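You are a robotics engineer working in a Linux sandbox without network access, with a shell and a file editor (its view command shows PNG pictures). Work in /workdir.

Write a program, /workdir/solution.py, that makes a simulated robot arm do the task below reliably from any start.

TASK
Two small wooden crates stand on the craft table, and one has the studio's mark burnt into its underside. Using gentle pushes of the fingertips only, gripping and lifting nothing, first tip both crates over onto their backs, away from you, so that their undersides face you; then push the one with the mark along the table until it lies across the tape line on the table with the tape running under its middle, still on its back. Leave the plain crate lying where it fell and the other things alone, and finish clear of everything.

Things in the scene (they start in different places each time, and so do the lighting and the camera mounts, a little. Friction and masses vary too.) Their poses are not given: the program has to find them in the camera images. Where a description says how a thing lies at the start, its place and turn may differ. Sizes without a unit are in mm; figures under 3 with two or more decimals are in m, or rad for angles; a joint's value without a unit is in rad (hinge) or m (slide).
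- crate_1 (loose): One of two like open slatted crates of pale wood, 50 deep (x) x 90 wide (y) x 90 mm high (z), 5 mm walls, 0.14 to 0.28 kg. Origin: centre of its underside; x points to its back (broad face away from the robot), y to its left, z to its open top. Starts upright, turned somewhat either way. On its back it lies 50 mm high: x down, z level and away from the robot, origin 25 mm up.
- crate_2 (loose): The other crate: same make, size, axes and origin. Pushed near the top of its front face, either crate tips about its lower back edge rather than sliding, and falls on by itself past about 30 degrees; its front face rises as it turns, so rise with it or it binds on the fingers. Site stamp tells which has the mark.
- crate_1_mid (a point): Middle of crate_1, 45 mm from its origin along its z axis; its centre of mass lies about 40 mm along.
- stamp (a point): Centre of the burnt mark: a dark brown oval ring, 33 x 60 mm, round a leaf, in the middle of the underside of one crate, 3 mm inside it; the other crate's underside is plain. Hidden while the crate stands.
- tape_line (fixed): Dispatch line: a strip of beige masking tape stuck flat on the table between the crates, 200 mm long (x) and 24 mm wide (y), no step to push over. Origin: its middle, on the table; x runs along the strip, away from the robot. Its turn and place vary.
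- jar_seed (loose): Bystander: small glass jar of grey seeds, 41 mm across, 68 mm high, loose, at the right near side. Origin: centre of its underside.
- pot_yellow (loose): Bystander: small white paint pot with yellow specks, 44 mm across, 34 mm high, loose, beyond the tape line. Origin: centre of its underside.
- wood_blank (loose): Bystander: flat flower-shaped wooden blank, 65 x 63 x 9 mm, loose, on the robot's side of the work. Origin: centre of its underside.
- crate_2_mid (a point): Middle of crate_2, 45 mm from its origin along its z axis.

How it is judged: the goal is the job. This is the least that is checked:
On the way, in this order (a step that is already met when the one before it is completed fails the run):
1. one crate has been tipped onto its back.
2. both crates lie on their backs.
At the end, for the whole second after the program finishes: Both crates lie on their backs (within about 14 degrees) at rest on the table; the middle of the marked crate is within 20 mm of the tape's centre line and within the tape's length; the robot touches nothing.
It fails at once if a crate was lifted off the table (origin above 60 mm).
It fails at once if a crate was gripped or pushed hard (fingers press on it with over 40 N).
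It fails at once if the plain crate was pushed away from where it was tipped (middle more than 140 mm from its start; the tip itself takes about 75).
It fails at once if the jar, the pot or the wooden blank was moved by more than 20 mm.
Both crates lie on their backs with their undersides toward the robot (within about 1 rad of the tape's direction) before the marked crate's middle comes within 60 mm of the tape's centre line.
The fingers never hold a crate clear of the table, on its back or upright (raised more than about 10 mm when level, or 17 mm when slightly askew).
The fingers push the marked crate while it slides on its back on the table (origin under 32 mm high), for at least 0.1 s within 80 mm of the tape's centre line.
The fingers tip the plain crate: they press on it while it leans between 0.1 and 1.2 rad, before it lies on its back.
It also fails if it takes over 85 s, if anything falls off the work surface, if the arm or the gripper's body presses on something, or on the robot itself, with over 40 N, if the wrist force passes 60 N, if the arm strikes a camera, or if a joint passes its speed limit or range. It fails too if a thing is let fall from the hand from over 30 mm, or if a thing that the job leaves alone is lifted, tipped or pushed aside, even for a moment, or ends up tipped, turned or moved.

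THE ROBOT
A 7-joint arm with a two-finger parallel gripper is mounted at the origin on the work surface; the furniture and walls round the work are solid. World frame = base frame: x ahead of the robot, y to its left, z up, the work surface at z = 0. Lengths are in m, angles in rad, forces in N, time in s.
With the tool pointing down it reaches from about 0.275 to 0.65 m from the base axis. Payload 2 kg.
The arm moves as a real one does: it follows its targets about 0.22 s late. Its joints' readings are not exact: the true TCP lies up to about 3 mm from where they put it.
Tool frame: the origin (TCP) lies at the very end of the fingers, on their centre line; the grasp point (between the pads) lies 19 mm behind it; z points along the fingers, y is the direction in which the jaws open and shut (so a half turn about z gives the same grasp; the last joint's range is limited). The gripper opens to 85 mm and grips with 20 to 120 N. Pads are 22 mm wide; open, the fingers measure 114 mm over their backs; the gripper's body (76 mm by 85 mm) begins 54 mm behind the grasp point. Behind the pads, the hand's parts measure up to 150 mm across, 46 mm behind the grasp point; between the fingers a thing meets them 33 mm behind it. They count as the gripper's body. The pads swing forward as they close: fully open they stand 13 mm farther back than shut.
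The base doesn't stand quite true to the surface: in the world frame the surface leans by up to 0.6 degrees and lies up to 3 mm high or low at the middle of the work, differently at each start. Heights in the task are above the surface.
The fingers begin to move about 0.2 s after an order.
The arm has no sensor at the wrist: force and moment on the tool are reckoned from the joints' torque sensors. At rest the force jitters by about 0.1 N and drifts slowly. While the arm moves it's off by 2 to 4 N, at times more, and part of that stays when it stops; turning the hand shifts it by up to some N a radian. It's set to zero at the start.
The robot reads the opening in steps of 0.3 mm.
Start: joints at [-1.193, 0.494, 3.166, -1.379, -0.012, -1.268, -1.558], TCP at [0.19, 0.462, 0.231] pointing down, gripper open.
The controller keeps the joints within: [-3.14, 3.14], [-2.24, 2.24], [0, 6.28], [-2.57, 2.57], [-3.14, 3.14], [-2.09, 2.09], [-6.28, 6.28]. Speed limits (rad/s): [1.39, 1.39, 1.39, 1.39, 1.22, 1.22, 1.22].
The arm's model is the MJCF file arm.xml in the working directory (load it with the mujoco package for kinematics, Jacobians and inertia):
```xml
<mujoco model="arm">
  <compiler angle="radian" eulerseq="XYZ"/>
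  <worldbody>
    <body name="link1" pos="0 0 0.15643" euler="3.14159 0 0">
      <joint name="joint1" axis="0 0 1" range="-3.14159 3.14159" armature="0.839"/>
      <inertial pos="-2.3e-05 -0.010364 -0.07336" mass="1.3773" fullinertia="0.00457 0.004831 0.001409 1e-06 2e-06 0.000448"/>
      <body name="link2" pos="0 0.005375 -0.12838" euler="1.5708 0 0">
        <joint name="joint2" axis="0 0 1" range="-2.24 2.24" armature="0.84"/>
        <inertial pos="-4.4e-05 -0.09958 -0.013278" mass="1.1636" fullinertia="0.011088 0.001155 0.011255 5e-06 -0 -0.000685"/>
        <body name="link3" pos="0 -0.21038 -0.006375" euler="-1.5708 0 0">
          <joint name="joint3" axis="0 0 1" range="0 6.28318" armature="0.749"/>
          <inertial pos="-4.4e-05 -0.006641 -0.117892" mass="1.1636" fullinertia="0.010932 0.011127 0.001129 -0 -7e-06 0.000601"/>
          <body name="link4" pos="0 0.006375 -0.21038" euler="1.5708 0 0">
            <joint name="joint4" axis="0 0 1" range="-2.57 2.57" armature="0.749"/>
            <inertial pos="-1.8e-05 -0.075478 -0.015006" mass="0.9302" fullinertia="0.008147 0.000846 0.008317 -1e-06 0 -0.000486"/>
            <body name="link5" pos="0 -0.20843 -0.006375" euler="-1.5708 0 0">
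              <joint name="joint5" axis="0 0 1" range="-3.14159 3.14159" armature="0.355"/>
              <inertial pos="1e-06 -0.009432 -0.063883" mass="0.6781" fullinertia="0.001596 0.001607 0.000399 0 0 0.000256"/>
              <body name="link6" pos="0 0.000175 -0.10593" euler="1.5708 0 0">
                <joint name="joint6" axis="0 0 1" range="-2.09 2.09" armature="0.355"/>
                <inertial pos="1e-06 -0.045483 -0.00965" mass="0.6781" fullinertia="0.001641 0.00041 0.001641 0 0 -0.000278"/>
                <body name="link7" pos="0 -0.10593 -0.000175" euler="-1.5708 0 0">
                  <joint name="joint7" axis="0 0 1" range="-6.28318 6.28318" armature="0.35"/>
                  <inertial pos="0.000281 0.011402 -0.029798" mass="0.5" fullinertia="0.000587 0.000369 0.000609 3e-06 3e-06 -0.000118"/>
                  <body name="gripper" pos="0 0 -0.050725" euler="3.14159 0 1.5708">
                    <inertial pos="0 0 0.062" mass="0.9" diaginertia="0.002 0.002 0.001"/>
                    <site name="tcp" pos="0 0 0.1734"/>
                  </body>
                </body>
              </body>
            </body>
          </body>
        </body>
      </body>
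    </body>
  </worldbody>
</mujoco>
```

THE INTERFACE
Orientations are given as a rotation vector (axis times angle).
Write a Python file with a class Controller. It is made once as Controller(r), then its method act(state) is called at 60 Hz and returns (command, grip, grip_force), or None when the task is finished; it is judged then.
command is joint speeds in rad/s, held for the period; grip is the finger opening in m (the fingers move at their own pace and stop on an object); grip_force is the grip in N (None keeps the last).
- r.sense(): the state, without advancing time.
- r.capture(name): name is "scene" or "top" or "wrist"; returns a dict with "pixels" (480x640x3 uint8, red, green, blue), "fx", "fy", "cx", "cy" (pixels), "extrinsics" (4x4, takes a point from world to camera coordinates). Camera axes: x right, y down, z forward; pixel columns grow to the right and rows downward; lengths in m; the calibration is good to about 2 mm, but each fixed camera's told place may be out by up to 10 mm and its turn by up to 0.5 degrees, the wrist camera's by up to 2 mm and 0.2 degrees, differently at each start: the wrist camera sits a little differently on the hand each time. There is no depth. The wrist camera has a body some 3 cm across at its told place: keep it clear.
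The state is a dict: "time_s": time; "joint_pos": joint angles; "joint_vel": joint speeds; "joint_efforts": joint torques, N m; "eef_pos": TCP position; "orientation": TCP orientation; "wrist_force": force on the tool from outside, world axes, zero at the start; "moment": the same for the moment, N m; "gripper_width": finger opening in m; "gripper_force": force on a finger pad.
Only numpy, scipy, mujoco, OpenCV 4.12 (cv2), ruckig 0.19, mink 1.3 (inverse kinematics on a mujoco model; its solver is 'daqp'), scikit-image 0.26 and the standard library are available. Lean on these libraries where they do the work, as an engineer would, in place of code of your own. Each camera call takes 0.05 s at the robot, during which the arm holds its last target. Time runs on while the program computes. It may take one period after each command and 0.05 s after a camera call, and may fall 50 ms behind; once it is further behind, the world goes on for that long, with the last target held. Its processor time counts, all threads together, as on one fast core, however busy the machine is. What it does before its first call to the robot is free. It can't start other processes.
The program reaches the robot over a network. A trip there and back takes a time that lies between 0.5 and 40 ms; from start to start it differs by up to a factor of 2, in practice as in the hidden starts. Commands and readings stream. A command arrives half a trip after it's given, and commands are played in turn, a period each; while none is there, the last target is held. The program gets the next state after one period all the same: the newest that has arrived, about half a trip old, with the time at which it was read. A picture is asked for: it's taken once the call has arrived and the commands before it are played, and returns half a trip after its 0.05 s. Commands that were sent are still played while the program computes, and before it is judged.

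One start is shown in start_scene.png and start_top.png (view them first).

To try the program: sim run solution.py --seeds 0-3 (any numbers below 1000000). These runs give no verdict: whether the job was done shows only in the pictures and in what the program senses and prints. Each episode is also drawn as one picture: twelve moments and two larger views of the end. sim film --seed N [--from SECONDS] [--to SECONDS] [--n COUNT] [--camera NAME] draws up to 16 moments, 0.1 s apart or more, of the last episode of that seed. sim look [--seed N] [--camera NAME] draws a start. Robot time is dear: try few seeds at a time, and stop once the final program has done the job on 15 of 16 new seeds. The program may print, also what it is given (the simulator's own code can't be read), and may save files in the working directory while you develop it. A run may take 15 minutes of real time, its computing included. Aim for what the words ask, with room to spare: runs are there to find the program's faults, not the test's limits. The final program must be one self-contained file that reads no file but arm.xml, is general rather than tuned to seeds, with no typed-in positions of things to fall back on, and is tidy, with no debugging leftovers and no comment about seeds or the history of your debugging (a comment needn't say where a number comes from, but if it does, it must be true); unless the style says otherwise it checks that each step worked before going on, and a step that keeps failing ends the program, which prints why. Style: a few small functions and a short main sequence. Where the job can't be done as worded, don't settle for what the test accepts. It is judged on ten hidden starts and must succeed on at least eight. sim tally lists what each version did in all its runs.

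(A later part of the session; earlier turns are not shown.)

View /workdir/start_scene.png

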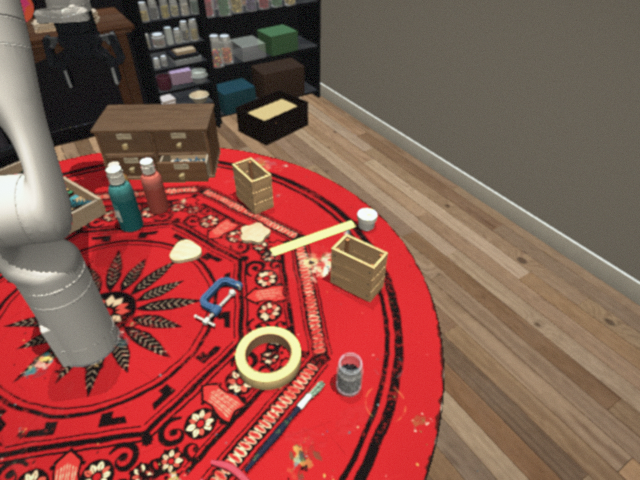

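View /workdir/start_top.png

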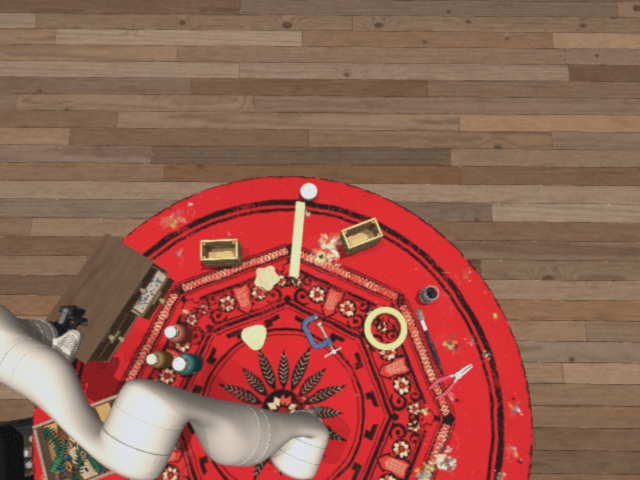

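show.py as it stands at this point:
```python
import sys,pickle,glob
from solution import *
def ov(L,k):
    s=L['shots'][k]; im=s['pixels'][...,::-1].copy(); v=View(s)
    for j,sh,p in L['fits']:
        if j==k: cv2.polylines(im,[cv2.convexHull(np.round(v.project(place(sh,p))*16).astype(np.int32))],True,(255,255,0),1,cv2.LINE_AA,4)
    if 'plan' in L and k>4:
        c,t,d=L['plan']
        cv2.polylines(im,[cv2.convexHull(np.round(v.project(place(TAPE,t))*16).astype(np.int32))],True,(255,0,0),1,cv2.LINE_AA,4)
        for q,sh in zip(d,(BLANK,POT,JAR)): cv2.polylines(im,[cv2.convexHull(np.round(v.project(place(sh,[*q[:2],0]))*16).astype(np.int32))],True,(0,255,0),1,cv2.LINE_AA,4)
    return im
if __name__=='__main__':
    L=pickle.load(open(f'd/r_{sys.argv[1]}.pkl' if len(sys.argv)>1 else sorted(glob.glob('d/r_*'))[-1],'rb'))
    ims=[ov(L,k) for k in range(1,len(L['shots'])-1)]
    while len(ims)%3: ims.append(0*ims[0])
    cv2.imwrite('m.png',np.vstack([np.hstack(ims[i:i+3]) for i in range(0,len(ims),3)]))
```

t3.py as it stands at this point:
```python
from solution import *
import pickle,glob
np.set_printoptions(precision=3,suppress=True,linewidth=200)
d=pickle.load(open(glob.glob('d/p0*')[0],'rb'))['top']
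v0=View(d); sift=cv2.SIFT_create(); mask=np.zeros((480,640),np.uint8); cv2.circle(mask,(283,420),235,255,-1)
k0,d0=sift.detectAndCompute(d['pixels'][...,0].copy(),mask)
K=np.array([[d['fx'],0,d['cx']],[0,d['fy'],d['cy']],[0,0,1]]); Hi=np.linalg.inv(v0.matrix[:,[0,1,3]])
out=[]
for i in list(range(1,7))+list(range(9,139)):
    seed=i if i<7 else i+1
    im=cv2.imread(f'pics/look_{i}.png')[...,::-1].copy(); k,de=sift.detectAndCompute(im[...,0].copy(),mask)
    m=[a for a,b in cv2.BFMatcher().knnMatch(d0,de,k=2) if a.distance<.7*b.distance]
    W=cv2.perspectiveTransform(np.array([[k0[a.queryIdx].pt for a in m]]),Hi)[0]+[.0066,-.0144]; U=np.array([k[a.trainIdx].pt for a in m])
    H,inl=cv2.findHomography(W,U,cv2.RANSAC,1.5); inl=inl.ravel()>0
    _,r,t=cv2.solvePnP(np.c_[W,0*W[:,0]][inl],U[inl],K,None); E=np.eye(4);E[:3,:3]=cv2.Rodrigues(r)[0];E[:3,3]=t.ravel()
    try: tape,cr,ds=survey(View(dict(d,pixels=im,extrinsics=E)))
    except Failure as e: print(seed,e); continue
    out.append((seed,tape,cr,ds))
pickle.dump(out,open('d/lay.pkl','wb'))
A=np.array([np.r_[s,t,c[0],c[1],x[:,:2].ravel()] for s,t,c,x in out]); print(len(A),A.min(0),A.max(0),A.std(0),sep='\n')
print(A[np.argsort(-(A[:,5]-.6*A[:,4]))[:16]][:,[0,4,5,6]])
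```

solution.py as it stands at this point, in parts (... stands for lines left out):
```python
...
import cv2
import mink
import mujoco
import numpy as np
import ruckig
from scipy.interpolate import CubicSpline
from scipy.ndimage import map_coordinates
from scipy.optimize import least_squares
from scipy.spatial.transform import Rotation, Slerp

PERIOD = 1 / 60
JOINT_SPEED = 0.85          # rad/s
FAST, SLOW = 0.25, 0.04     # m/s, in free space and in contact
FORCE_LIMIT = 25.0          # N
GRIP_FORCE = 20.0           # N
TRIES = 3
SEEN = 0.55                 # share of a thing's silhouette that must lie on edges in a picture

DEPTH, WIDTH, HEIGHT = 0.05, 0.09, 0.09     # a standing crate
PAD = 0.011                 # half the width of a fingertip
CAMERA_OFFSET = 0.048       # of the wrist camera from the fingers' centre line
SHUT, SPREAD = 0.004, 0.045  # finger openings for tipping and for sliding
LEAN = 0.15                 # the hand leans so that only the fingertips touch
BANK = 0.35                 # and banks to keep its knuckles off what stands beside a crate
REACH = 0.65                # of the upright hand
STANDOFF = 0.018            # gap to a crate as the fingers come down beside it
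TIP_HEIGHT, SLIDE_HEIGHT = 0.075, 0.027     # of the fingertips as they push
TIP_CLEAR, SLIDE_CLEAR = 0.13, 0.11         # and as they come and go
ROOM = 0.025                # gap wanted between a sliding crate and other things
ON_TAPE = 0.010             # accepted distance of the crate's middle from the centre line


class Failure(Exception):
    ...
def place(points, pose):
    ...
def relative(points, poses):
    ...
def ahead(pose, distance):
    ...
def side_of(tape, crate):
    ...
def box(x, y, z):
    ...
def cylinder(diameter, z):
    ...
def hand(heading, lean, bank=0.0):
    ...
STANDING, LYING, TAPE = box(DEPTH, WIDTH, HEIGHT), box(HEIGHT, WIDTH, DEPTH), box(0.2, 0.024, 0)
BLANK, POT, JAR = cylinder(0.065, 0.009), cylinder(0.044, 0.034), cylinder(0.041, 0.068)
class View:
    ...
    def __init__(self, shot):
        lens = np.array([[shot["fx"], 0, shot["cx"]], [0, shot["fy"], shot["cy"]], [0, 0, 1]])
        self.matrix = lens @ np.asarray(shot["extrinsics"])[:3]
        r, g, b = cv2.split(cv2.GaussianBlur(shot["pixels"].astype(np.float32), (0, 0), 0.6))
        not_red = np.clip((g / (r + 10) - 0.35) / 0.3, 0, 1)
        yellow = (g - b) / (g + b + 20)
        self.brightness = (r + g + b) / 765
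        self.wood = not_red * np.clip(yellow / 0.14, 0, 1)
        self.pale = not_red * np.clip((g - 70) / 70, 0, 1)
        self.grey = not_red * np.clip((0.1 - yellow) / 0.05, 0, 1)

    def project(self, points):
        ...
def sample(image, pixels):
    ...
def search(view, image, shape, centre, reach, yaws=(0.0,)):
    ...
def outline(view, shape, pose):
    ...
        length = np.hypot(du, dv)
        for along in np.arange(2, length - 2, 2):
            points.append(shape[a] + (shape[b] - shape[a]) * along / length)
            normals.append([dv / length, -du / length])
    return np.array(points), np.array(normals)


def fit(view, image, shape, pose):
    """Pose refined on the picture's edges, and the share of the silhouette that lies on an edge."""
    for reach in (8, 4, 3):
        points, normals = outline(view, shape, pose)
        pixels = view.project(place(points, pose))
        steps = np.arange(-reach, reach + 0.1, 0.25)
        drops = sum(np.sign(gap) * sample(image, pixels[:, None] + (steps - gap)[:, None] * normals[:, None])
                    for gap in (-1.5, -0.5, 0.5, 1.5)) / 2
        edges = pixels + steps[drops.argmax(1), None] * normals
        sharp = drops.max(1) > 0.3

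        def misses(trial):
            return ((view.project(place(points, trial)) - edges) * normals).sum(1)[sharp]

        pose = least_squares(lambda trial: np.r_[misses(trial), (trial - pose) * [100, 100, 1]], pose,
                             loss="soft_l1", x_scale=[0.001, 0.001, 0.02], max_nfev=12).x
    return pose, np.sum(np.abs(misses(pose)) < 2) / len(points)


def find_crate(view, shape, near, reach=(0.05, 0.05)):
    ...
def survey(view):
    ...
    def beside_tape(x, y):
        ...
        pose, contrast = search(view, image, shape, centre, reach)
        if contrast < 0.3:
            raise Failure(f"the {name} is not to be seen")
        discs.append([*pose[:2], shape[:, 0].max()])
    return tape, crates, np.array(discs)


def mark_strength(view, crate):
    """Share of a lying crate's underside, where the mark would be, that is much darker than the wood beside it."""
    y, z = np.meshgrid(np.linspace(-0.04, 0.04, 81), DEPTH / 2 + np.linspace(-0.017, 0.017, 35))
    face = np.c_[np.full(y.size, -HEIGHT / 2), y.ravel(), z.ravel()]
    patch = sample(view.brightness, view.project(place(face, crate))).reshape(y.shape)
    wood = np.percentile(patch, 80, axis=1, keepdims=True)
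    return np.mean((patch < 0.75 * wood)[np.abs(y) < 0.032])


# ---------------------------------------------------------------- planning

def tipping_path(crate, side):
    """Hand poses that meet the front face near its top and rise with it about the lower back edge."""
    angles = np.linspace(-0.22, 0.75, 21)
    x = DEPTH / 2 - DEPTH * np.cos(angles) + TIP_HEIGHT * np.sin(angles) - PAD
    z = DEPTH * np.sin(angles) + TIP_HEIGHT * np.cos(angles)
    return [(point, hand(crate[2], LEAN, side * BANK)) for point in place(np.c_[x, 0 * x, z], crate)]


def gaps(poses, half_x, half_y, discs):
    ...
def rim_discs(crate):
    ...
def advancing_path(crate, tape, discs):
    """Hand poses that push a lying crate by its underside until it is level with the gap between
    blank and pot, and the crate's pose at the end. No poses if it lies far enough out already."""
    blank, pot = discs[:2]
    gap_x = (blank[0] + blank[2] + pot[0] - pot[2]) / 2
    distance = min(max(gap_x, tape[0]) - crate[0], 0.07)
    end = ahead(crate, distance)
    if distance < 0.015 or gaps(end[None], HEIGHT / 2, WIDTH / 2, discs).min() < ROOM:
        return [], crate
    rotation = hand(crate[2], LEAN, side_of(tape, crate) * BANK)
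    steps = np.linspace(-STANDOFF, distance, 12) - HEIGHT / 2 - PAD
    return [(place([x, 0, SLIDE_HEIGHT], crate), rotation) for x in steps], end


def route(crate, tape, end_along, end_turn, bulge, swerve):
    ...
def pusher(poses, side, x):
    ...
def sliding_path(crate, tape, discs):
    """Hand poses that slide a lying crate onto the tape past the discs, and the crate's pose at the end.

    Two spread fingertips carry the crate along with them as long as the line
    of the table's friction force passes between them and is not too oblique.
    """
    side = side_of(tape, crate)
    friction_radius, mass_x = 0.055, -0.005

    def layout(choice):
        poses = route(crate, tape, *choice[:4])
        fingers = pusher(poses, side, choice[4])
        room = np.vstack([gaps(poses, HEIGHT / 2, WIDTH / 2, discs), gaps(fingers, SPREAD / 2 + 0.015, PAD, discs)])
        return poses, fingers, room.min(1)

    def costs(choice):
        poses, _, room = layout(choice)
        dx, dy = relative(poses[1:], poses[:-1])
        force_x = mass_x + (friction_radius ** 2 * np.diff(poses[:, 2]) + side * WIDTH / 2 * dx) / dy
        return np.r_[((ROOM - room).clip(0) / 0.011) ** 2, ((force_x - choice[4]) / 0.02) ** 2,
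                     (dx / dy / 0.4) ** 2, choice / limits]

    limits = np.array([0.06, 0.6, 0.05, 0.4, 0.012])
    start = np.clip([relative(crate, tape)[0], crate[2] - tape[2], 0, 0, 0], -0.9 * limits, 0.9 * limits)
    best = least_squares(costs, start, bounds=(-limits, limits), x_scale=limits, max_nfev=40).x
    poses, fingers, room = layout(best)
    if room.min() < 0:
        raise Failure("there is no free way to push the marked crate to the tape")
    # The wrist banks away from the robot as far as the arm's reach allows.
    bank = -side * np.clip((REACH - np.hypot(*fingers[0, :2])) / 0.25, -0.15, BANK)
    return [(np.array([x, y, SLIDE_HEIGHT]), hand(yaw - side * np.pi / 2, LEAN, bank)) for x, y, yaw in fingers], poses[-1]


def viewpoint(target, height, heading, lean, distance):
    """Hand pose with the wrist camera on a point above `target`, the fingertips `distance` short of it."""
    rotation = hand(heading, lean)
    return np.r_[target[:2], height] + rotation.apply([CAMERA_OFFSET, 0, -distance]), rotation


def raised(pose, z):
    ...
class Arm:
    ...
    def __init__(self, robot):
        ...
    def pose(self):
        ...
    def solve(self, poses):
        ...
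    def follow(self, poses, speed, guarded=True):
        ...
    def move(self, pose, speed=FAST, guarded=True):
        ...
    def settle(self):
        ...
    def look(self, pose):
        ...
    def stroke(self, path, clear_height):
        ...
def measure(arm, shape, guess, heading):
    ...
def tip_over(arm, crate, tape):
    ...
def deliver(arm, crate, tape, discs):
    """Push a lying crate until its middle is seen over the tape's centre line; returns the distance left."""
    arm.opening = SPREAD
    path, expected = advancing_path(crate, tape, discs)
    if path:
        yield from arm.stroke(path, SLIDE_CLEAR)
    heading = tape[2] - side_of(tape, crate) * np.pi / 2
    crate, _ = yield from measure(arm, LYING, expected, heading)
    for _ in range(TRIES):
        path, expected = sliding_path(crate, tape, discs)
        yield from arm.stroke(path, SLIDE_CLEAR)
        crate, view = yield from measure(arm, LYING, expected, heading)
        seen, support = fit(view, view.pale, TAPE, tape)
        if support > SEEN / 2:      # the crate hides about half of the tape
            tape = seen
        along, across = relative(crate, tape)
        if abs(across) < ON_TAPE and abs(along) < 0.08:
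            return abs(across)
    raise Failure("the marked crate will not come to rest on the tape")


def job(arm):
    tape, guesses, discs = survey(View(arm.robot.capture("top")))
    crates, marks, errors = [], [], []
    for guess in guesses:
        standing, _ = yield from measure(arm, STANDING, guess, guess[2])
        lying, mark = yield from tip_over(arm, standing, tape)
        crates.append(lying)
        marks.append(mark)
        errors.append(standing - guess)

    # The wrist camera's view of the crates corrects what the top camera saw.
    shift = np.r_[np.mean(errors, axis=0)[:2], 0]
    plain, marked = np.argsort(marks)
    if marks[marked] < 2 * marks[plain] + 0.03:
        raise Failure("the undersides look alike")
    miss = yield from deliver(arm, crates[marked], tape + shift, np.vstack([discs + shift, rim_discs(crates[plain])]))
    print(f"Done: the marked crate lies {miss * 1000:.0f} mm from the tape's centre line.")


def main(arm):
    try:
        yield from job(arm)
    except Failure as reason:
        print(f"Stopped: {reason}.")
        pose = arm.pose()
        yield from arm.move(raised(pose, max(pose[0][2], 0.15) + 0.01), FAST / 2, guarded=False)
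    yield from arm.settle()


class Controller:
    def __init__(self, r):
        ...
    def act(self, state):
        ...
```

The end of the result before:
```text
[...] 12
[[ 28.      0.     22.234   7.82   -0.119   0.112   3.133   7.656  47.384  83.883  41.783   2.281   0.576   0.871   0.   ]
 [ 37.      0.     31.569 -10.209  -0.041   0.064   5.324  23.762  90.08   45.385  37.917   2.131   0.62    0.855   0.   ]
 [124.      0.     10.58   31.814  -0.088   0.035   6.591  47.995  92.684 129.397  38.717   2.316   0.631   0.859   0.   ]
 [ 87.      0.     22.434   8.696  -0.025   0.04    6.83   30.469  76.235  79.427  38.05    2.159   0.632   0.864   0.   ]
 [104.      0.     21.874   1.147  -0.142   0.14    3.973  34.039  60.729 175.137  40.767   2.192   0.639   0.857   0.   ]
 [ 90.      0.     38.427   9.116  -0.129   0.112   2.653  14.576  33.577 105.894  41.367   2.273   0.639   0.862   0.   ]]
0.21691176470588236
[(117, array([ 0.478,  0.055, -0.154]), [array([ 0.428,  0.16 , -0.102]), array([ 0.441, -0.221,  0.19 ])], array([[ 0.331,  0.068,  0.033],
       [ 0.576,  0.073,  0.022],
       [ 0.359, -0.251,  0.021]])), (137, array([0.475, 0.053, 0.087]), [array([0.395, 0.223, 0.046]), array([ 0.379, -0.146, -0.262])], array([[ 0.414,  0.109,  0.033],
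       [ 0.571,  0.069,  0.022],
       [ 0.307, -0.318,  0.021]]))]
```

```bash
cd /workdir; python - <<'E'
s=open('solution.py').read()
def rep(a,b):
    global s
    assert s.count(a)==1,a
    s=s.replace(a,b)
rep("np.linspace(-0.22, 0.75, 21)","np.linspace(-0.18, 0.75, 21)")
rep("LEAN = 0.15 ","LEAN = 0.08 ")
rep("BANK = 0.35 ","BANK = 0.4  ")
rep("STANDOFF = 0.018","STANDOFF = 0.013")
rep("0.075, 0.027 ","0.075, 0.028 ")
rep("SPREAD = 0.004, 0.045  #","SPREAD = 0.004, 0.04   #")
rep("np.hypot(*fingers[0, :2])) / 0.25, -0.15","np.hypot(*fingers[0, :2])) / 0.22, -0.15")
rep("max(gap_x, tape[0]) - crate[0], 0.07","max(gap_x, tape[0]) + 0.005 - crate[0], 0.07")
rep("distance < 0.015","distance < 0.012")
open('solution.py','w').write(s)
E
python t4.py | sed -n '4,7p;29,55p'
```

```text
seed k gap along yaw slip e chest_tip chest_slide jar T q4max q4min v
[  1.      0.      3.535 -49.586  -0.6     0.02    1.365  17.17   12.273   6.971  33.267   2.003   0.589   0.852   0.   ]
[139.      1.     73.368  60.      0.472   0.506  23.985  98.699 343.967 212.179  48.933   2.351   0.898   0.874   1.   ]
2
[[ 28.      0.     22.234   7.82   -0.119   0.112   3.133  17.17   50.928  87.869  41.45    2.267   0.752   0.864   0.   ]
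 [ 28.      1.     21.568 -26.943  -0.048   0.096   8.616  17.17  296.962  87.869  34.583   2.267   0.834   0.864   0.   ]
 [ 90.      0.     38.427   9.116  -0.129   0.112   2.653  23.64   40.025 106.694  41.083   2.201   0.766   0.86    0.   ]
 [ 90.      1.     41.496   4.673   0.04    0.063   2.1    23.64  312.179 106.694  34.133   2.201   0.845   0.86    0.   ]
 [112.      0.     50.497  -8.494  -0.01    0.052   5.683  25.395  55.465  79.944  40.583   2.161   0.725   0.858   0.   ]
 [112.      1.     73.368  -1.967  -0.009   0.038   2.708  25.395 323.549  79.944  35.233   2.161   0.724   0.858   0.   ]]
8
[[ 61.      0.     24.761   9.428  -0.063   0.098   4.082  55.344  12.273  90.419  46.067   2.133   0.646   0.868   1.   ]
 [114.      0.     30.456  17.963  -0.121   0.122   6.185  74.763  12.404 105.453  47.083   2.057   0.589   0.858   1.   ]
 [ 69.      0.     37.702  15.13   -0.135   0.109   4.61   42.492  17.17  120.664  39.35    2.237   0.68    0.854   0.   ]
 [ 76.      0.     22.389   1.979  -0.096   0.126   4.545  25.59   19.487 103.945  40.85    2.191   0.745   0.862   0.   ]
 [ 17.      0.     47.439   3.026  -0.014   0.085   1.992  29.527  19.784  99.629  40.683   2.246   0.69    0.854   0.   ]
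 [101.      0.     33.607  20.408  -0.116   0.101   5.9    72.295  23.752  90.784  45.133   2.092   0.63    0.855   1.   ]]
9
[[117.      0.     21.854   0.054  -0.04    0.085   4.106  98.622 125.187   6.971  36.483   2.182   0.712   0.863   0.   ]
 [117.      1.      3.535  22.595   0.354   0.208   8.986  98.622 266.723   6.971  37.783   2.182   0.702   0.863   0.   ]
 [ 35.      0.     22.897   7.363  -0.099   0.095   3.94   98.273  61.168  24.942  44.217   2.147   0.625   0.866   1.   ]
 [ 35.      1.     43.534  -9.368  -0.052   0.063   5.469  98.273 264.959  24.942  38.3     2.147   0.699   0.866   0.   ]
 [  5.      1.     26.644   4.289   0.035   0.09    1.814  53.602 279.144  31.073  38.25    2.163   0.645   0.866   0.   ]
 [  5.      0.     52.812 -20.064  -0.007   0.054   6.218  53.602  94.633  31.073  38.433   2.163   0.733   0.866   0.   ]]
12
[[114.      0.     30.456  17.963  -0.121   0.122   6.185  74.763  12.404 105.453  47.083   2.057   0.589   0.858   1.   ]
 [ 39.      1.     31.271  13.094   0.121   0.107   4.085  93.523 271.463  99.631  36.667   2.115   0.599   0.865   0.   ]
 [128.      1.     32.522  12.933   0.093   0.094   4.202  97.581 260.185 122.438  35.517   2.063   0.6     0.862   0.   ]
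 [ 89.      1.     22.356  15.423   0.038   0.094   4.028  71.448 288.563  84.432  47.05    2.178   0.603   0.868   1.   ]
 [ 86.      1.     38.664  35.522   0.167   0.119   5.692  98.446 323.579 142.956  34.583   2.236   0.605   0.867   0.   ]
 [ 38.      1.     28.374  17.187   0.092   0.108   5.925  97.938 317.783  78.499  46.517   2.093   0.606   0.862   1.   ]]
```

```bash
cd /workdir; cat > ends.py <<'E'
import sys
from show import *
rows=[]
for f in sys.argv[1:]:
    L=pickle.load(open(f'd/r_{f}.pkl','rb')); n=len(L['shots'])
    a,b=L['shots'][0]['pixels'],L['shots'][-1]['pixels']
    c=lambda i:cv2.resize(i[150:350,130:470,::-1],(544,320),interpolation=cv2.INTER_CUBIC)
    w=lambda k:ov(L,k)[:320,130:530]
    rows.append(np.hstack([c(a),w(2)[:,60:320],w(4)[:,60:320],ov(L,n-3)[:320]]))
cv2.imwrite('m.png',np.vstack(rows))
E
cat solution.py dbg_tail.py > dbg.py; for s in 28 61 137 14 117; do sim run dbg.py --seeds $s; done | tee o.txt; python ends.py $(awk '/ log /{print $2}' o.txt)
```

View /workdir/m.png

```text
seed 28: ran (18.77 s)
  peaks (forces smoothed over 0.04 s; joint_speed as a share of its limit): {'wrist_N': 1.25, 'joint_speed': 0.7}
  printed:
    fit 0 [0.4836 0.0228 0.0986] 0.89 t=0.0
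    fit 0 [ 0.4832  0.333  -0.179 ] 0.93 t=0.0
    fit 0 [ 0.4331 -0.143   0.5328] 1.0 t=0.0
    fit 1 [ 0.4836  0.3159 -0.1769] 0.99 t=2.4
    fit 2 [ 0.5611  0.3048 -0.1345] 0.48 t=11.8
    fit 2 [ 0.5413  0.3073 -0.1393] 0.47 t=11.8
    fit 3 [ 0.5384  0.3131 -0.1296] 0.44 t=14.0
    fit 4 [ 0.5379  0.3127 -0.1304] 0.44 t=15.2
    fit 5 [ 0.5375  0.3122 -0.1279] 0.44 t=16.3
    Stopped: no standing crate is to be seen where one should be.
    log 2148187
seed 28 drawn, picture: /workdir/pics/film_3_28.png
1 run
seed 61: ran (41.54 s)
  peaks (forces smoothed over 0.04 s; joint_speed as a share of its limit): {'wrist_N': 1.57, 'joint_speed': 0.7}
  printed:
    fit 0 [0.4829 0.0351 0.0206] 0.86 t=0.0
    fit 0 [0.3844 0.2539 0.2391] 0.98 t=0.0
    fit 0 [ 0.471  -0.1862 -0.0233] 1.0 t=0.0
    fit 1 [0.3797 0.2563 0.2524] 0.95 t=2.1
    fit 2 [0.4492 0.2727 0.2538] 0.96 t=12.3
    fit 2 [0.4323 0.2665 0.2281] 0.42 t=12.3
    mark 0.000
    fit 3 [ 0.4691 -0.1825 -0.0238] 1.0 t=15.8
    fit 4 [ 0.5397 -0.1843 -0.0383] 0.61 t=25.3
    fit 4 [ 0.5198 -0.1832 -0.0452] 0.37 t=25.3
    mark 0.699
    fit 5 [ 0.5401 -0.1826 -0.0212] 0.82 t=27.4
    plan [ 0.5401 -0.1826 -0.0212] tape [0.4796 0.0381 0.0206] end [0.4804 0.0381 0.2743] discs [ 0.3577  0.1038  0.5836  0.0266  0.3257 -0.2652]
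    fit 6 [0.4808 0.037  0.2775] 0.84 t=39.7
    fit 6 [0.4812 0.0401 0.0281] 0.38 t=39.7
    Done: the marked crate lies 3 mm from the tape's centre line.
    log 2148461
seed 61 drawn, picture: /workdir/pics/film_4_61.png
1 run
seed 137: ran (49.78 s, 0.05 s of it while the program computed)
  peaks (forces smoothed over 0.04 s; joint_speed as a share of its limit): {'wrist_N': 2.02, 'joint_speed': 0.7}
  printed:
    fit 0 [0.4648 0.0602 0.0863] 0.92 t=0.0
    fit 0 [0.3845 0.2302 0.0483] 0.93 t=0.0
    fit 0 [ 0.3675 -0.1384 -0.2636] 0.98 t=0.0
    fit 1 [0.3911 0.2244 0.0579] 0.89 t=2.3
    fit 2 [0.4641 0.2268 0.0594] 0.88 t=12.3
    fit 2 [0.4458 0.2259 0.0644] 0.6 t=12.3
    mark 0.729
    fit 3 [ 0.3743 -0.1421 -0.2601] 0.97 t=15.3
    fit 4 [ 0.4447 -0.1619 -0.2636] 0.99 t=25.8
    fit 4 [ 0.4256 -0.1616 -0.1567] 0.29 t=25.8
    mark 0.000
    fit 5 [0.4972 0.2315 0.0294] 1.0 t=36.7
    plan [0.4972 0.2315 0.0294] tape [0.4715 0.0553 0.0863] end [ 0.4885  0.0568 -0.167 ] discs [ 0.4099  0.1119  0.5691  0.0717  0.3022 -0.3152]
    fit 6 [ 0.4882  0.0611 -0.1655] 0.86 t=47.9
    fit 6 [0.4755 0.0553 0.0792] 0.35 t=47.9
    Done: the marked crate lies 5 mm from the tape's centre line.
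    log 2148789
seed 137 drawn, picture: /workdir/pics/film_5_137.png
1 run
seed 14: ran (39.82 s)
  peaks (forces smoothed over 0.04 s; joint_speed as a share of its limit): {'wrist_N': 0.94, 'joint_speed': 0.7}
  printed:
    fit 0 [0.4759 0.0579 0.058 ] 0.89 t=0.0
    fit 0 [0.4544 0.2171 0.1883] 1.0 t=0.0
    fit 0 [ 0.479  -0.1317  0.2932] 0.98 t=0.0
    fit 1 [0.4562 0.2038 0.1941] 1.0 t=2.5
    fit 2 [0.5263 0.2156 0.1919] 0.75 t=12.1
    fit 2 [0.4992 0.2138 0.4368] 0.19 t=12.1
    mark 0.044
    fit 3 [ 0.4767 -0.1421  0.2968] 0.99 t=15.2
    fit 4 [ 0.5448 -0.1216  0.2977] 0.73 t=24.8
    fit 4 [ 0.5266 -0.129   0.2738] 0.48 t=24.8
    mark 0.603
    fit 5 [ 0.543  -0.1216  0.2974] 0.92 t=26.9
    plan [ 0.543  -0.1216  0.2974] tape [0.4756 0.0461 0.058 ] end [0.4942 0.0472 0.1038] discs [ 0.3918  0.0657  0.5834  0.105   0.3487 -0.2595]
    fit 6 [0.4947 0.0464 0.1001] 0.71 t=38.0
    fit 6 [0.4774 0.046  0.049 ] 0.34 t=38.0
    Done: the marked crate lies 0 mm from the tape's centre line.
    log 2149143
seed 14 drawn, picture: /workdir/pics/film_6_14.png
1 run
seed 117: ran (41.85 s, 0.05 s of it while the program computed)
  peaks (forces smoothed over 0.04 s; joint_speed as a share of its limit): {'wrist_N': 1.15, 'joint_speed': 0.7}
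  printed:
    fit 0 [ 0.4737  0.063  -0.1626] 0.92 t=0.0
    fit 0 [ 0.4244  0.1687 -0.1068] 0.98 t=0.0
    fit 0 [ 0.4348 -0.2148  0.1832] 1.0 t=0.0
    fit 1 [ 0.4256  0.1609 -0.0981] 0.94 t=2.6
    fit 2 [ 0.4974  0.1528 -0.0989] 1.0 t=12.7
    fit 2 [ 0.4788  0.1546 -0.1079] 0.38 t=12.7
    mark 0.683
    fit 3 [ 0.4373 -0.22    0.2069] 1.0 t=16.3
    fit 4 [ 0.5063 -0.2047  0.1988] 0.72 t=25.9
    fit 4 [ 0.4869 -0.2084  0.2001] 0.55 t=25.9
    mark 0.000
    fit 5 [ 0.4972  0.1551 -0.0926] 1.0 t=30.5
    plan [ 0.4972  0.1551 -0.0926] tape [ 0.4755  0.0565 -0.1626] end [ 0.4755  0.0566 -0.2061] discs [ 0.327   0.0704  0.574   0.0731  0.3547 -0.2513]
    fit 6 [ 0.4753  0.0585 -0.2104] 0.84 t=40.0
    fit 6 [ 0.4775  0.0569 -0.151 ] 0.44 t=40.0
    Done: the marked crate lies 1 mm from the tape's centre line.
    log 2149443
seed 117 drawn, picture: /workdir/pics/film_7_117.png
1 run
```

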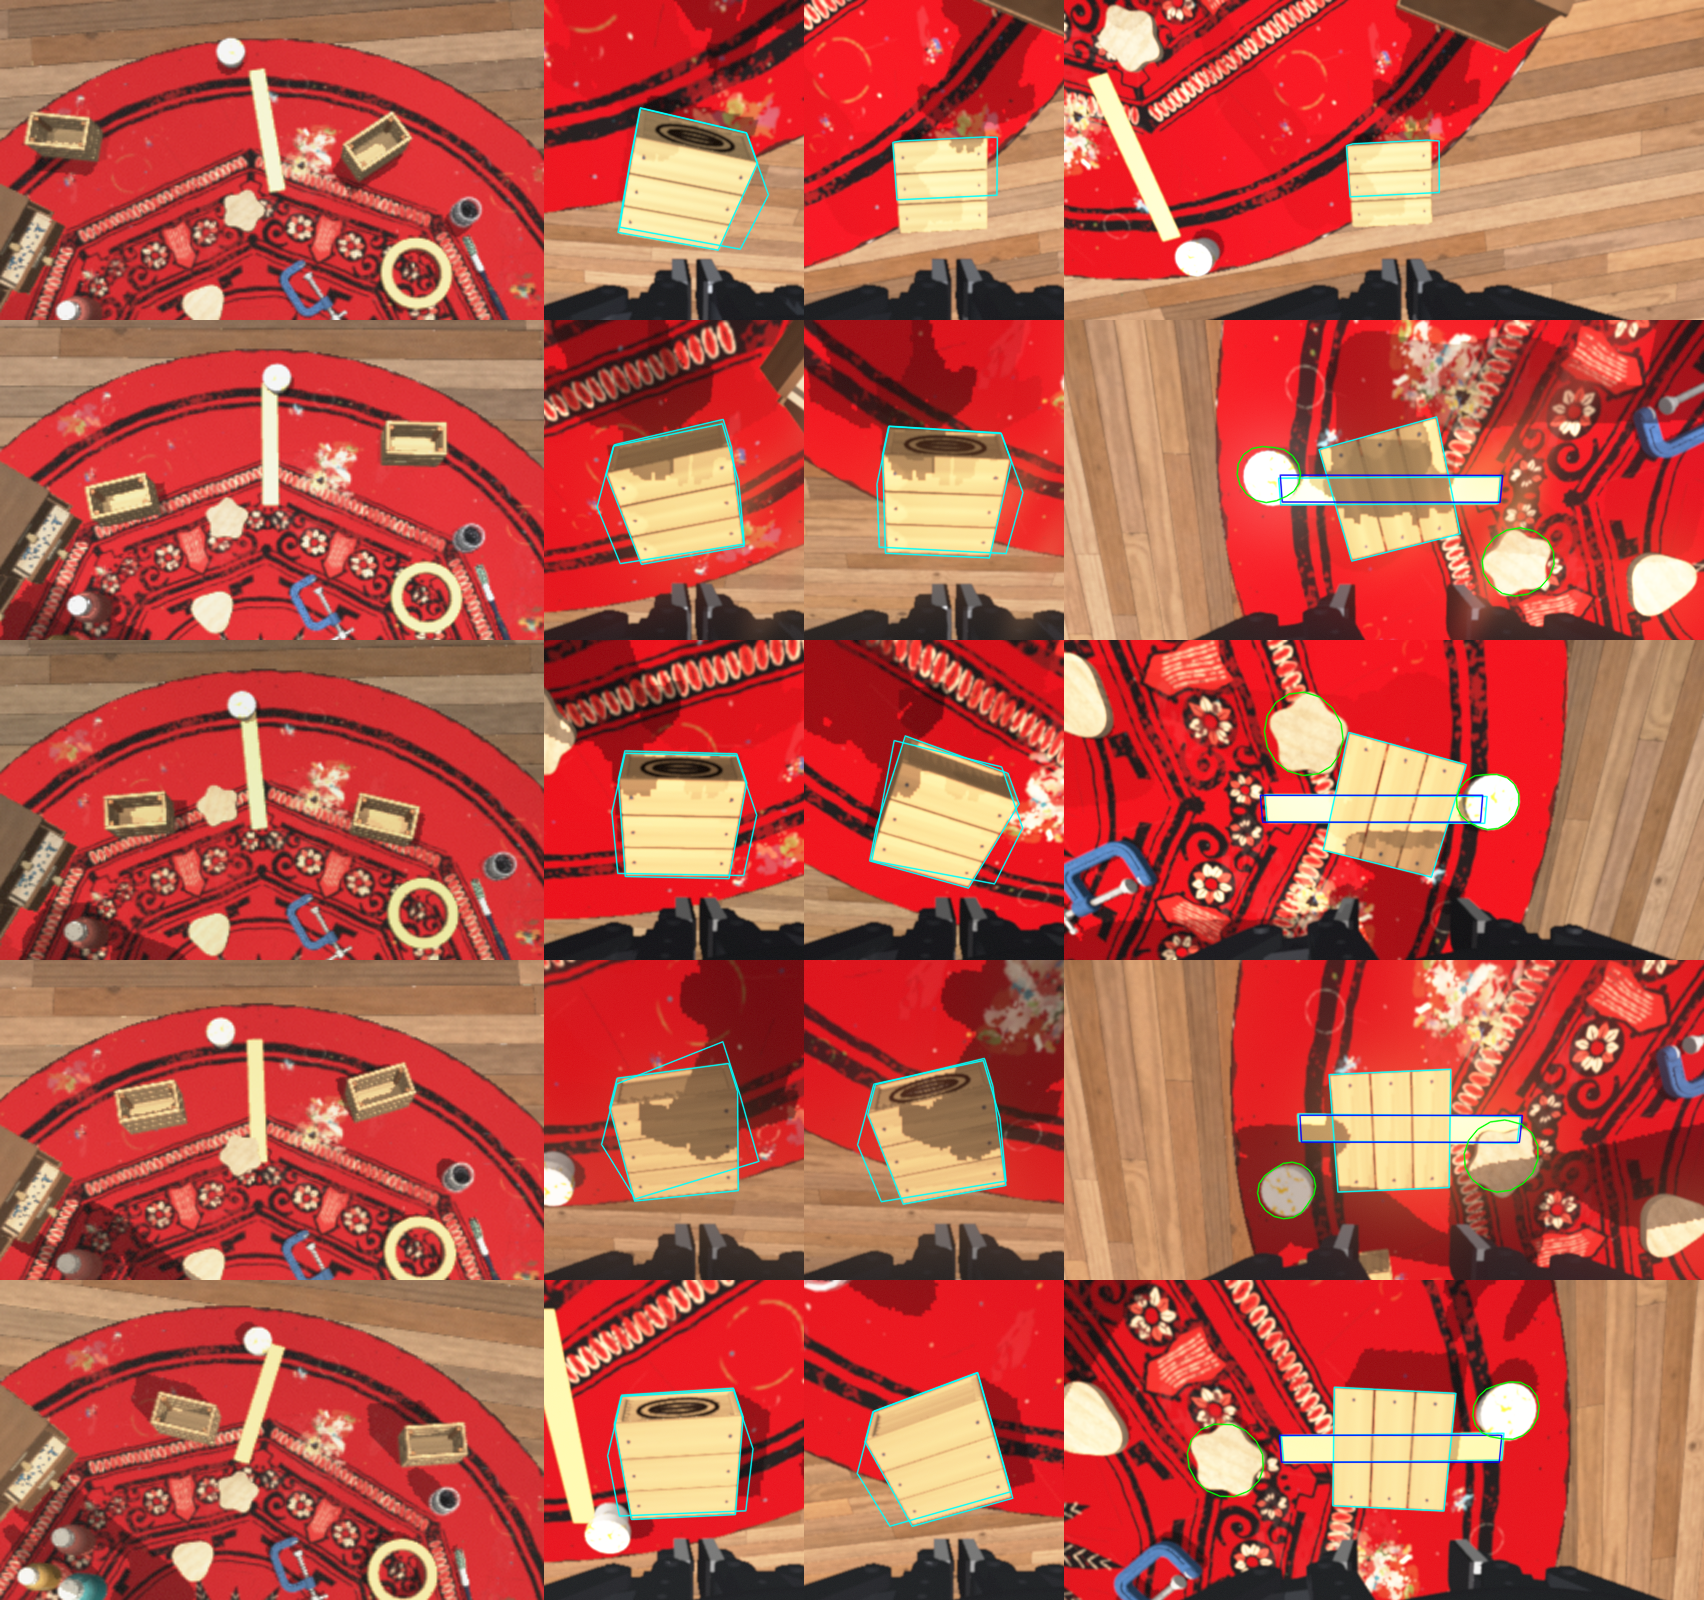

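```bash
cd /workdir; python - <<'E'
s=open('solution.py').read()
def rep(a,b):
    global s
    assert s.count(a)==1,a
    s=s.replace(a,b)
rep("        self.brightness = (r + g + b) / 765\n","        self.channels = r / 255, g / 255, b / 255\n")
rep("sample(view.brightness,","sample(sum(view.channels),")
rep('''def fit(view''','''def edge_strength(view, image, pixels, normals):
    """How clearly the thing shown by `image` ends at the pixels. Any change of colour counts too,
    since a crate at the table's edge is seen against the wooden floor."""
    def sides(layer):
        return [sum(sample(layer, pixels + sign * gap * normals) for gap in (0.7, 1.7)) / 2 for sign in (-1, 1)]

    inside, outside = sides(image)
    change = np.linalg.norm([np.subtract(*sides(channel)) for channel in view.channels], axis=0)
    return inside - outside + 1.5 * inside * change


def fit(view''')
rep('''        drops = sum(np.sign(gap) * sample(image, pixels[:, None] + (steps - gap)[:, None] * normals[:, None])
                    for gap in (-1.5, -0.5, 0.5, 1.5)) / 2
        edges = pixels + steps[drops.argmax(1), None] * normals
        sharp = drops.max(1) > 0.3
''','''        strength = edge_strength(view, image, pixels[:, None] + steps[:, None] * normals[:, None], normals[:, None])
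        edges = pixels + steps[strength.argmax(1), None] * normals
        sharp = strength.max(1) > 0.25
''')
open('solution.py','w').write(s)
E
cat > t5.py <<'E'
from show import *
import time
np.set_printoptions(precision=4,suppress=True,linewidth=200)
for f in sorted(glob.glob('d/r_*')):
    L=pickle.load(open(f,'rb')); print(f); seen=set()
    for k,sh,p in L['fits']:
        v=View(L['shots'][k])
        if np.array_equal(sh,TAPE): q,s=fit(v,v.pale,TAPE,p); print(k,'tape',(q-p)*1e3,round(s,2)); continue
        if k and k in seen: continue
        seen.add(k); st=np.array_equal(sh,STANDING); t=time.process_time()
        q,s=find_crate(v,sh,p+[.004,-.003,.03]); t=time.process_time()-t
        print(k,'S' if st else 'L',np.round((q-p)*1e3,1),round(s,2),'other',round(find_crate(v,LYING if st else STANDING,p,(.06,.06))[1],2),round(t,3))
E
python t5.py; python t3.py | head -8
```

```text
d/r_2141375.pkl
0 tape [-0.8142 -0.021  -0.4358] 0.99
0 S [ 0.1 -0.   6.1] 1.0 other 0.42 0.029
0 S [-0.3  0.3 -1.6] 1.0 other 0.35 0.028
1 S [-0.1  0.  -1.7] 1.0 other 0.24 0.039
2 L [-0.  -0.   1.7] 1.0 other 0.29 0.038
3 S [-0.1  0.  -1.3] 1.0 other 0.19 0.038
4 L [ 0.  -0.1  0.2] 1.0 other 0.36 0.037
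5 L [ 0.  -0.  -0.5] 1.0 other 0.56 0.037
6 L [ 0.1 -0.   0.1] 0.88 other 0.69 0.038
d/r_2148187.pkl
0 tape [-0.1769 -0.0884 -0.6437] 0.95
0 S [ 0.1  0.  -0.4] 1.0 other 0.4 0.028
0 S [-0.1  0.1 -1.7] 1.0 other 0.37 0.028
1 S [ 0.  -0.  -2.8] 1.0 other 0.2 0.041
2 L [0.4 0.3 4.8] 0.97 other 0.5 0.038
3 S [ 2.  -0.1 18.5] 0.59 other 0.99 0.039
4 S [ 3.2 -0.3 38.8] 0.41 other 0.98 0.037
5 S [ 3.7 -0.3 48. ] 0.43 other 0.99 0.034
d/r_2148461.pkl
0 tape [-1.6497 -0.0123 -6.8587] 0.92
0 S [ 0.  -0.   5.9] 1.0 other 0.52 0.028
0 S [ 0.1  0.1 -0.8] 1.0 other 0.63 0.029
1 S [ 0.1 -0.  -1.4] 0.99 other 0.21 0.036
2 L [ 0.  -0.1 -0.1] 1.0 other 0.48 0.039
3 S [-0.1  0.   1.8] 1.0 other 0.19 0.039
4 L [-0.3  0.3  8.1] 0.93 other 0.49 0.039
5 L [0.1 0.  2.7] 0.9 other 0.65 0.04
6 L [ 0.1  0.2 -4. ] 0.91 other 0.45 0.039
6 tape [ 0.4322 -0.0399 -1.6723] 0.44
d/r_2148789.pkl
0 tape [-4.2314 -0.3304  1.5131] 0.94
0 S [ 0.  -0.1 10.5] 1.0 other 0.55 0.028
0 S [ 0.1 -0.  -0.1] 0.98 other 0.59 0.027
1 S [ 0.2 -0.1  0. ] 0.86 other 0.23 0.037
2 L [ 0.1 -0.  -0. ] 0.88 other 0.56 0.039
3 S [ 0.   0.  -3.1] 0.99 other 0.24 0.039
4 L [ 0.1 -0.1  1.4] 1.0 other 0.5 0.039
5 L [ 0.  -0.  -0.5] 1.0 other 0.74 0.039
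6 L [ 0.1 -0.  -1.8] 0.96 other 0.72 0.037
6 tape [ 0.3044 -0.3219 -6.2432] 0.43
d/r_2149143.pkl
0 tape [ 0.4326  0.076  -1.7424] 0.9
0 S [-0.2 -0.2 11.2] 1.0 other 0.59 0.027
0 S [-0.3 -0.4  5.1] 0.95 other 0.4 0.03
1 S [0.1 0.  0.1] 1.0 other 0.14 0.043
2 L [-0.3 -0.   0.5] 1.0 other 0.4 0.039
3 S [-0.  0.  2.] 1.0 other 0.18 0.039
4 L [ 0.  -0.   0.3] 1.0 other 0.43 0.038
5 L [-0.1 -0.   0.8] 1.0 other 0.73 0.037
6 L [-0.6 -0.1  4.6] 0.93 other 0.37 0.039
6 tape [ 0.0177  0.2094 -1.1107] 0.39
d/r_2149443.pkl
0 tape [-0.003   0.0866  4.5673] 0.96
0 S [-0.1 -0.2  0.1] 1.0 other 0.39 0.027
0 S [-0.3  0.  12.9] 1.0 other 0.33 0.028
1 S [ 0.  -0.1  0.2] 0.97 other 0.3 0.038
2 L [ 0.1 -0.1  0.6] 1.0 other 0.39 0.042
3 S [-0.  -0.  -1.5] 1.0 other 0.18 0.039
4 L [-0.2  0.  -1.2] 0.99 other 0.54 0.041
5 L [-0.1 -0.1  0. ] 1.0 other 0.75 0.037
6 L [-0.1 -0.  -0.3] 0.94 other 0.68 0.038
6 tape [0.122  0.0997 0.9984] 0.49
136
[ 1.     0.448 -0.021 -0.152  0.36   0.155 -0.417  0.357 -0.253 -0.344  0.326  0.041  0.57  -0.017  0.276 -0.341]
[139.      0.523   0.066   0.147   0.49    0.316   0.373   0.492  -0.104   0.527   0.414   0.141   0.614   0.103   0.369  -0.247]
[39.482  0.01   0.026  0.092  0.032  0.031  0.155  0.028  0.034  0.158  0.023  0.025  0.012  0.025  0.021  0.024]
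[[ 49.      0.36    0.252   0.025]
 [ 61.      0.381   0.257   0.253]
 [132.      0.37    0.25    0.127]
 [ 76.      0.447   0.296   0.073]
```

```bash
cd /workdir; python - <<'E'
s=open('solution.py').read()
def rep(a,b):
    global s
    assert s.count(a)==1,a
    s=s.replace(a,b)
a=s.index("def mark_strength"); b=s.index("# ---------------------------------------------------------------- planning")
s=s[:a]+'''def mark_strength(view, crate):
    """Share of the middle of a lying crate's underside that is covered by dark lines (not by broad shadows)."""
    y, z = np.meshgrid(np.linspace(-0.04, 0.04, 81), np.linspace(-0.021, 0.021, 43))
    face = np.c_[np.full(y.size, -HEIGHT / 2), y.ravel(), DEPTH / 2 + z.ravel()]
    patch = sample(sum(view.channels), view.project(place(face, crate))).reshape(y.shape)
    wood = cv2.morphologyEx(patch, cv2.MORPH_CLOSE, np.ones((15, 15)))
    return np.mean((patch < 0.8 * wood)[np.hypot(y / 0.030, z / 0.0165) < 1])


'''+s[b:]
rep("SEEN = 0.55 ","SEEN = 0.7  ")
rep("support > SEEN / 2:      # the crate hides about half of the tape","support > SEEN / 3:      # the crate hides much of the tape")
rep("max(pose[0][2], 0.15) + 0.01","max(pose[0][2], SLIDE_CLEAR) + 0.01")
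rep("2 * marks[plain] + 0.03","2 * marks[plain] + 0.1")
rep("""    return [(np.array([x, y, SLIDE_HEIGHT]), hand(yaw - side * np.pi / 2, LEAN, bank)) for x, y, yaw in fingers], poses[-1]
""","""    path = [(np.array([x, y, SLIDE_HEIGHT]), hand(yaw - side * np.pi / 2, LEAN, bank)) for x, y, yaw in fingers]
    return path, poses[-1]
""")
rep('''"""Hand pose with the wrist camera on a point above `target`, the fingertips `distance` short of it."""''','''"""Hand pose that aims the wrist camera at `height` above `target`, the fingertips `distance` short of it."""''')
open('solution.py','w').write(s)
from show import *
for f in sorted(glob.glob('d/r_*')):
    L=pickle.load(open(f,'rb'))
    print([round(mark_strength(View(L['shots'][k]),p),3) for k,sh,p in L['fits'] if k in (2,4) and np.array_equal(sh,LYING)])
E
cat solution.py dbg_tail.py > dbg.py; sim run dbg.py --seeds 28 | tee o.txt; python show.py
```

View /workdir/m.png

```text
[np.float64(0.0), np.float64(0.295)]
[np.float64(0.542)]
[np.float64(0.0), np.float64(0.329)]
[np.float64(0.568), np.float64(0.0)]
[np.float64(0.0), np.float64(0.397)]
[np.float64(0.591), np.float64(0.0)]
seed 28: ran (46.98 s, 0.11 s of it while the program computed)
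  peaks (forces smoothed over 0.04 s; joint_speed as a share of its limit): {'wrist_N': 1.25, 'joint_speed': 0.7}
  printed:
    fit 0 [0.4834 0.0227 0.0972] 0.96 t=0.0
    fit 0 [ 0.4832  0.333  -0.1788] 1.0 t=0.0
    fit 0 [ 0.4331 -0.143   0.5341] 1.0 t=0.0
    fit 1 [ 0.4836  0.3159 -0.1811] 1.0 t=2.5
    fit 2 [ 0.5617  0.3052 -0.129 ] 0.97 t=11.8
    fit 2 [ 0.5428  0.3072 -0.1222] 0.5 t=11.8
    mark 0.543
    fit 3 [ 0.4292 -0.1562  0.5201] 1.0 t=15.3
    fit 4 [ 0.4933 -0.1203  0.5119] 0.97 t=25.7
    fit 4 [ 0.4735 -0.1267  0.3144] 0.25 t=25.7
    mark 0.000
    fit 5 [ 0.5596  0.3086 -0.1287] 0.98 t=30.9
    plan [ 0.5596  0.3086 -0.1287] tape [0.4817 0.0076 0.0972] end [ 0.4943  0.0088 -0.0517] discs [ 0.3542  0.0509  0.6091  0.0572  0.3233 -0.2861]
    fit 6 [ 0.4949  0.0122 -0.0463] 0.96 t=45.1
    fit 6 [0.4823 0.0093 0.091 ] 0.51 t=45.1
    Done: the marked crate lies 2 mm from the tape's centre line.
    log 2150496
seed 28 drawn, picture: /workdir/pics/film_8_28.png
1 run
```

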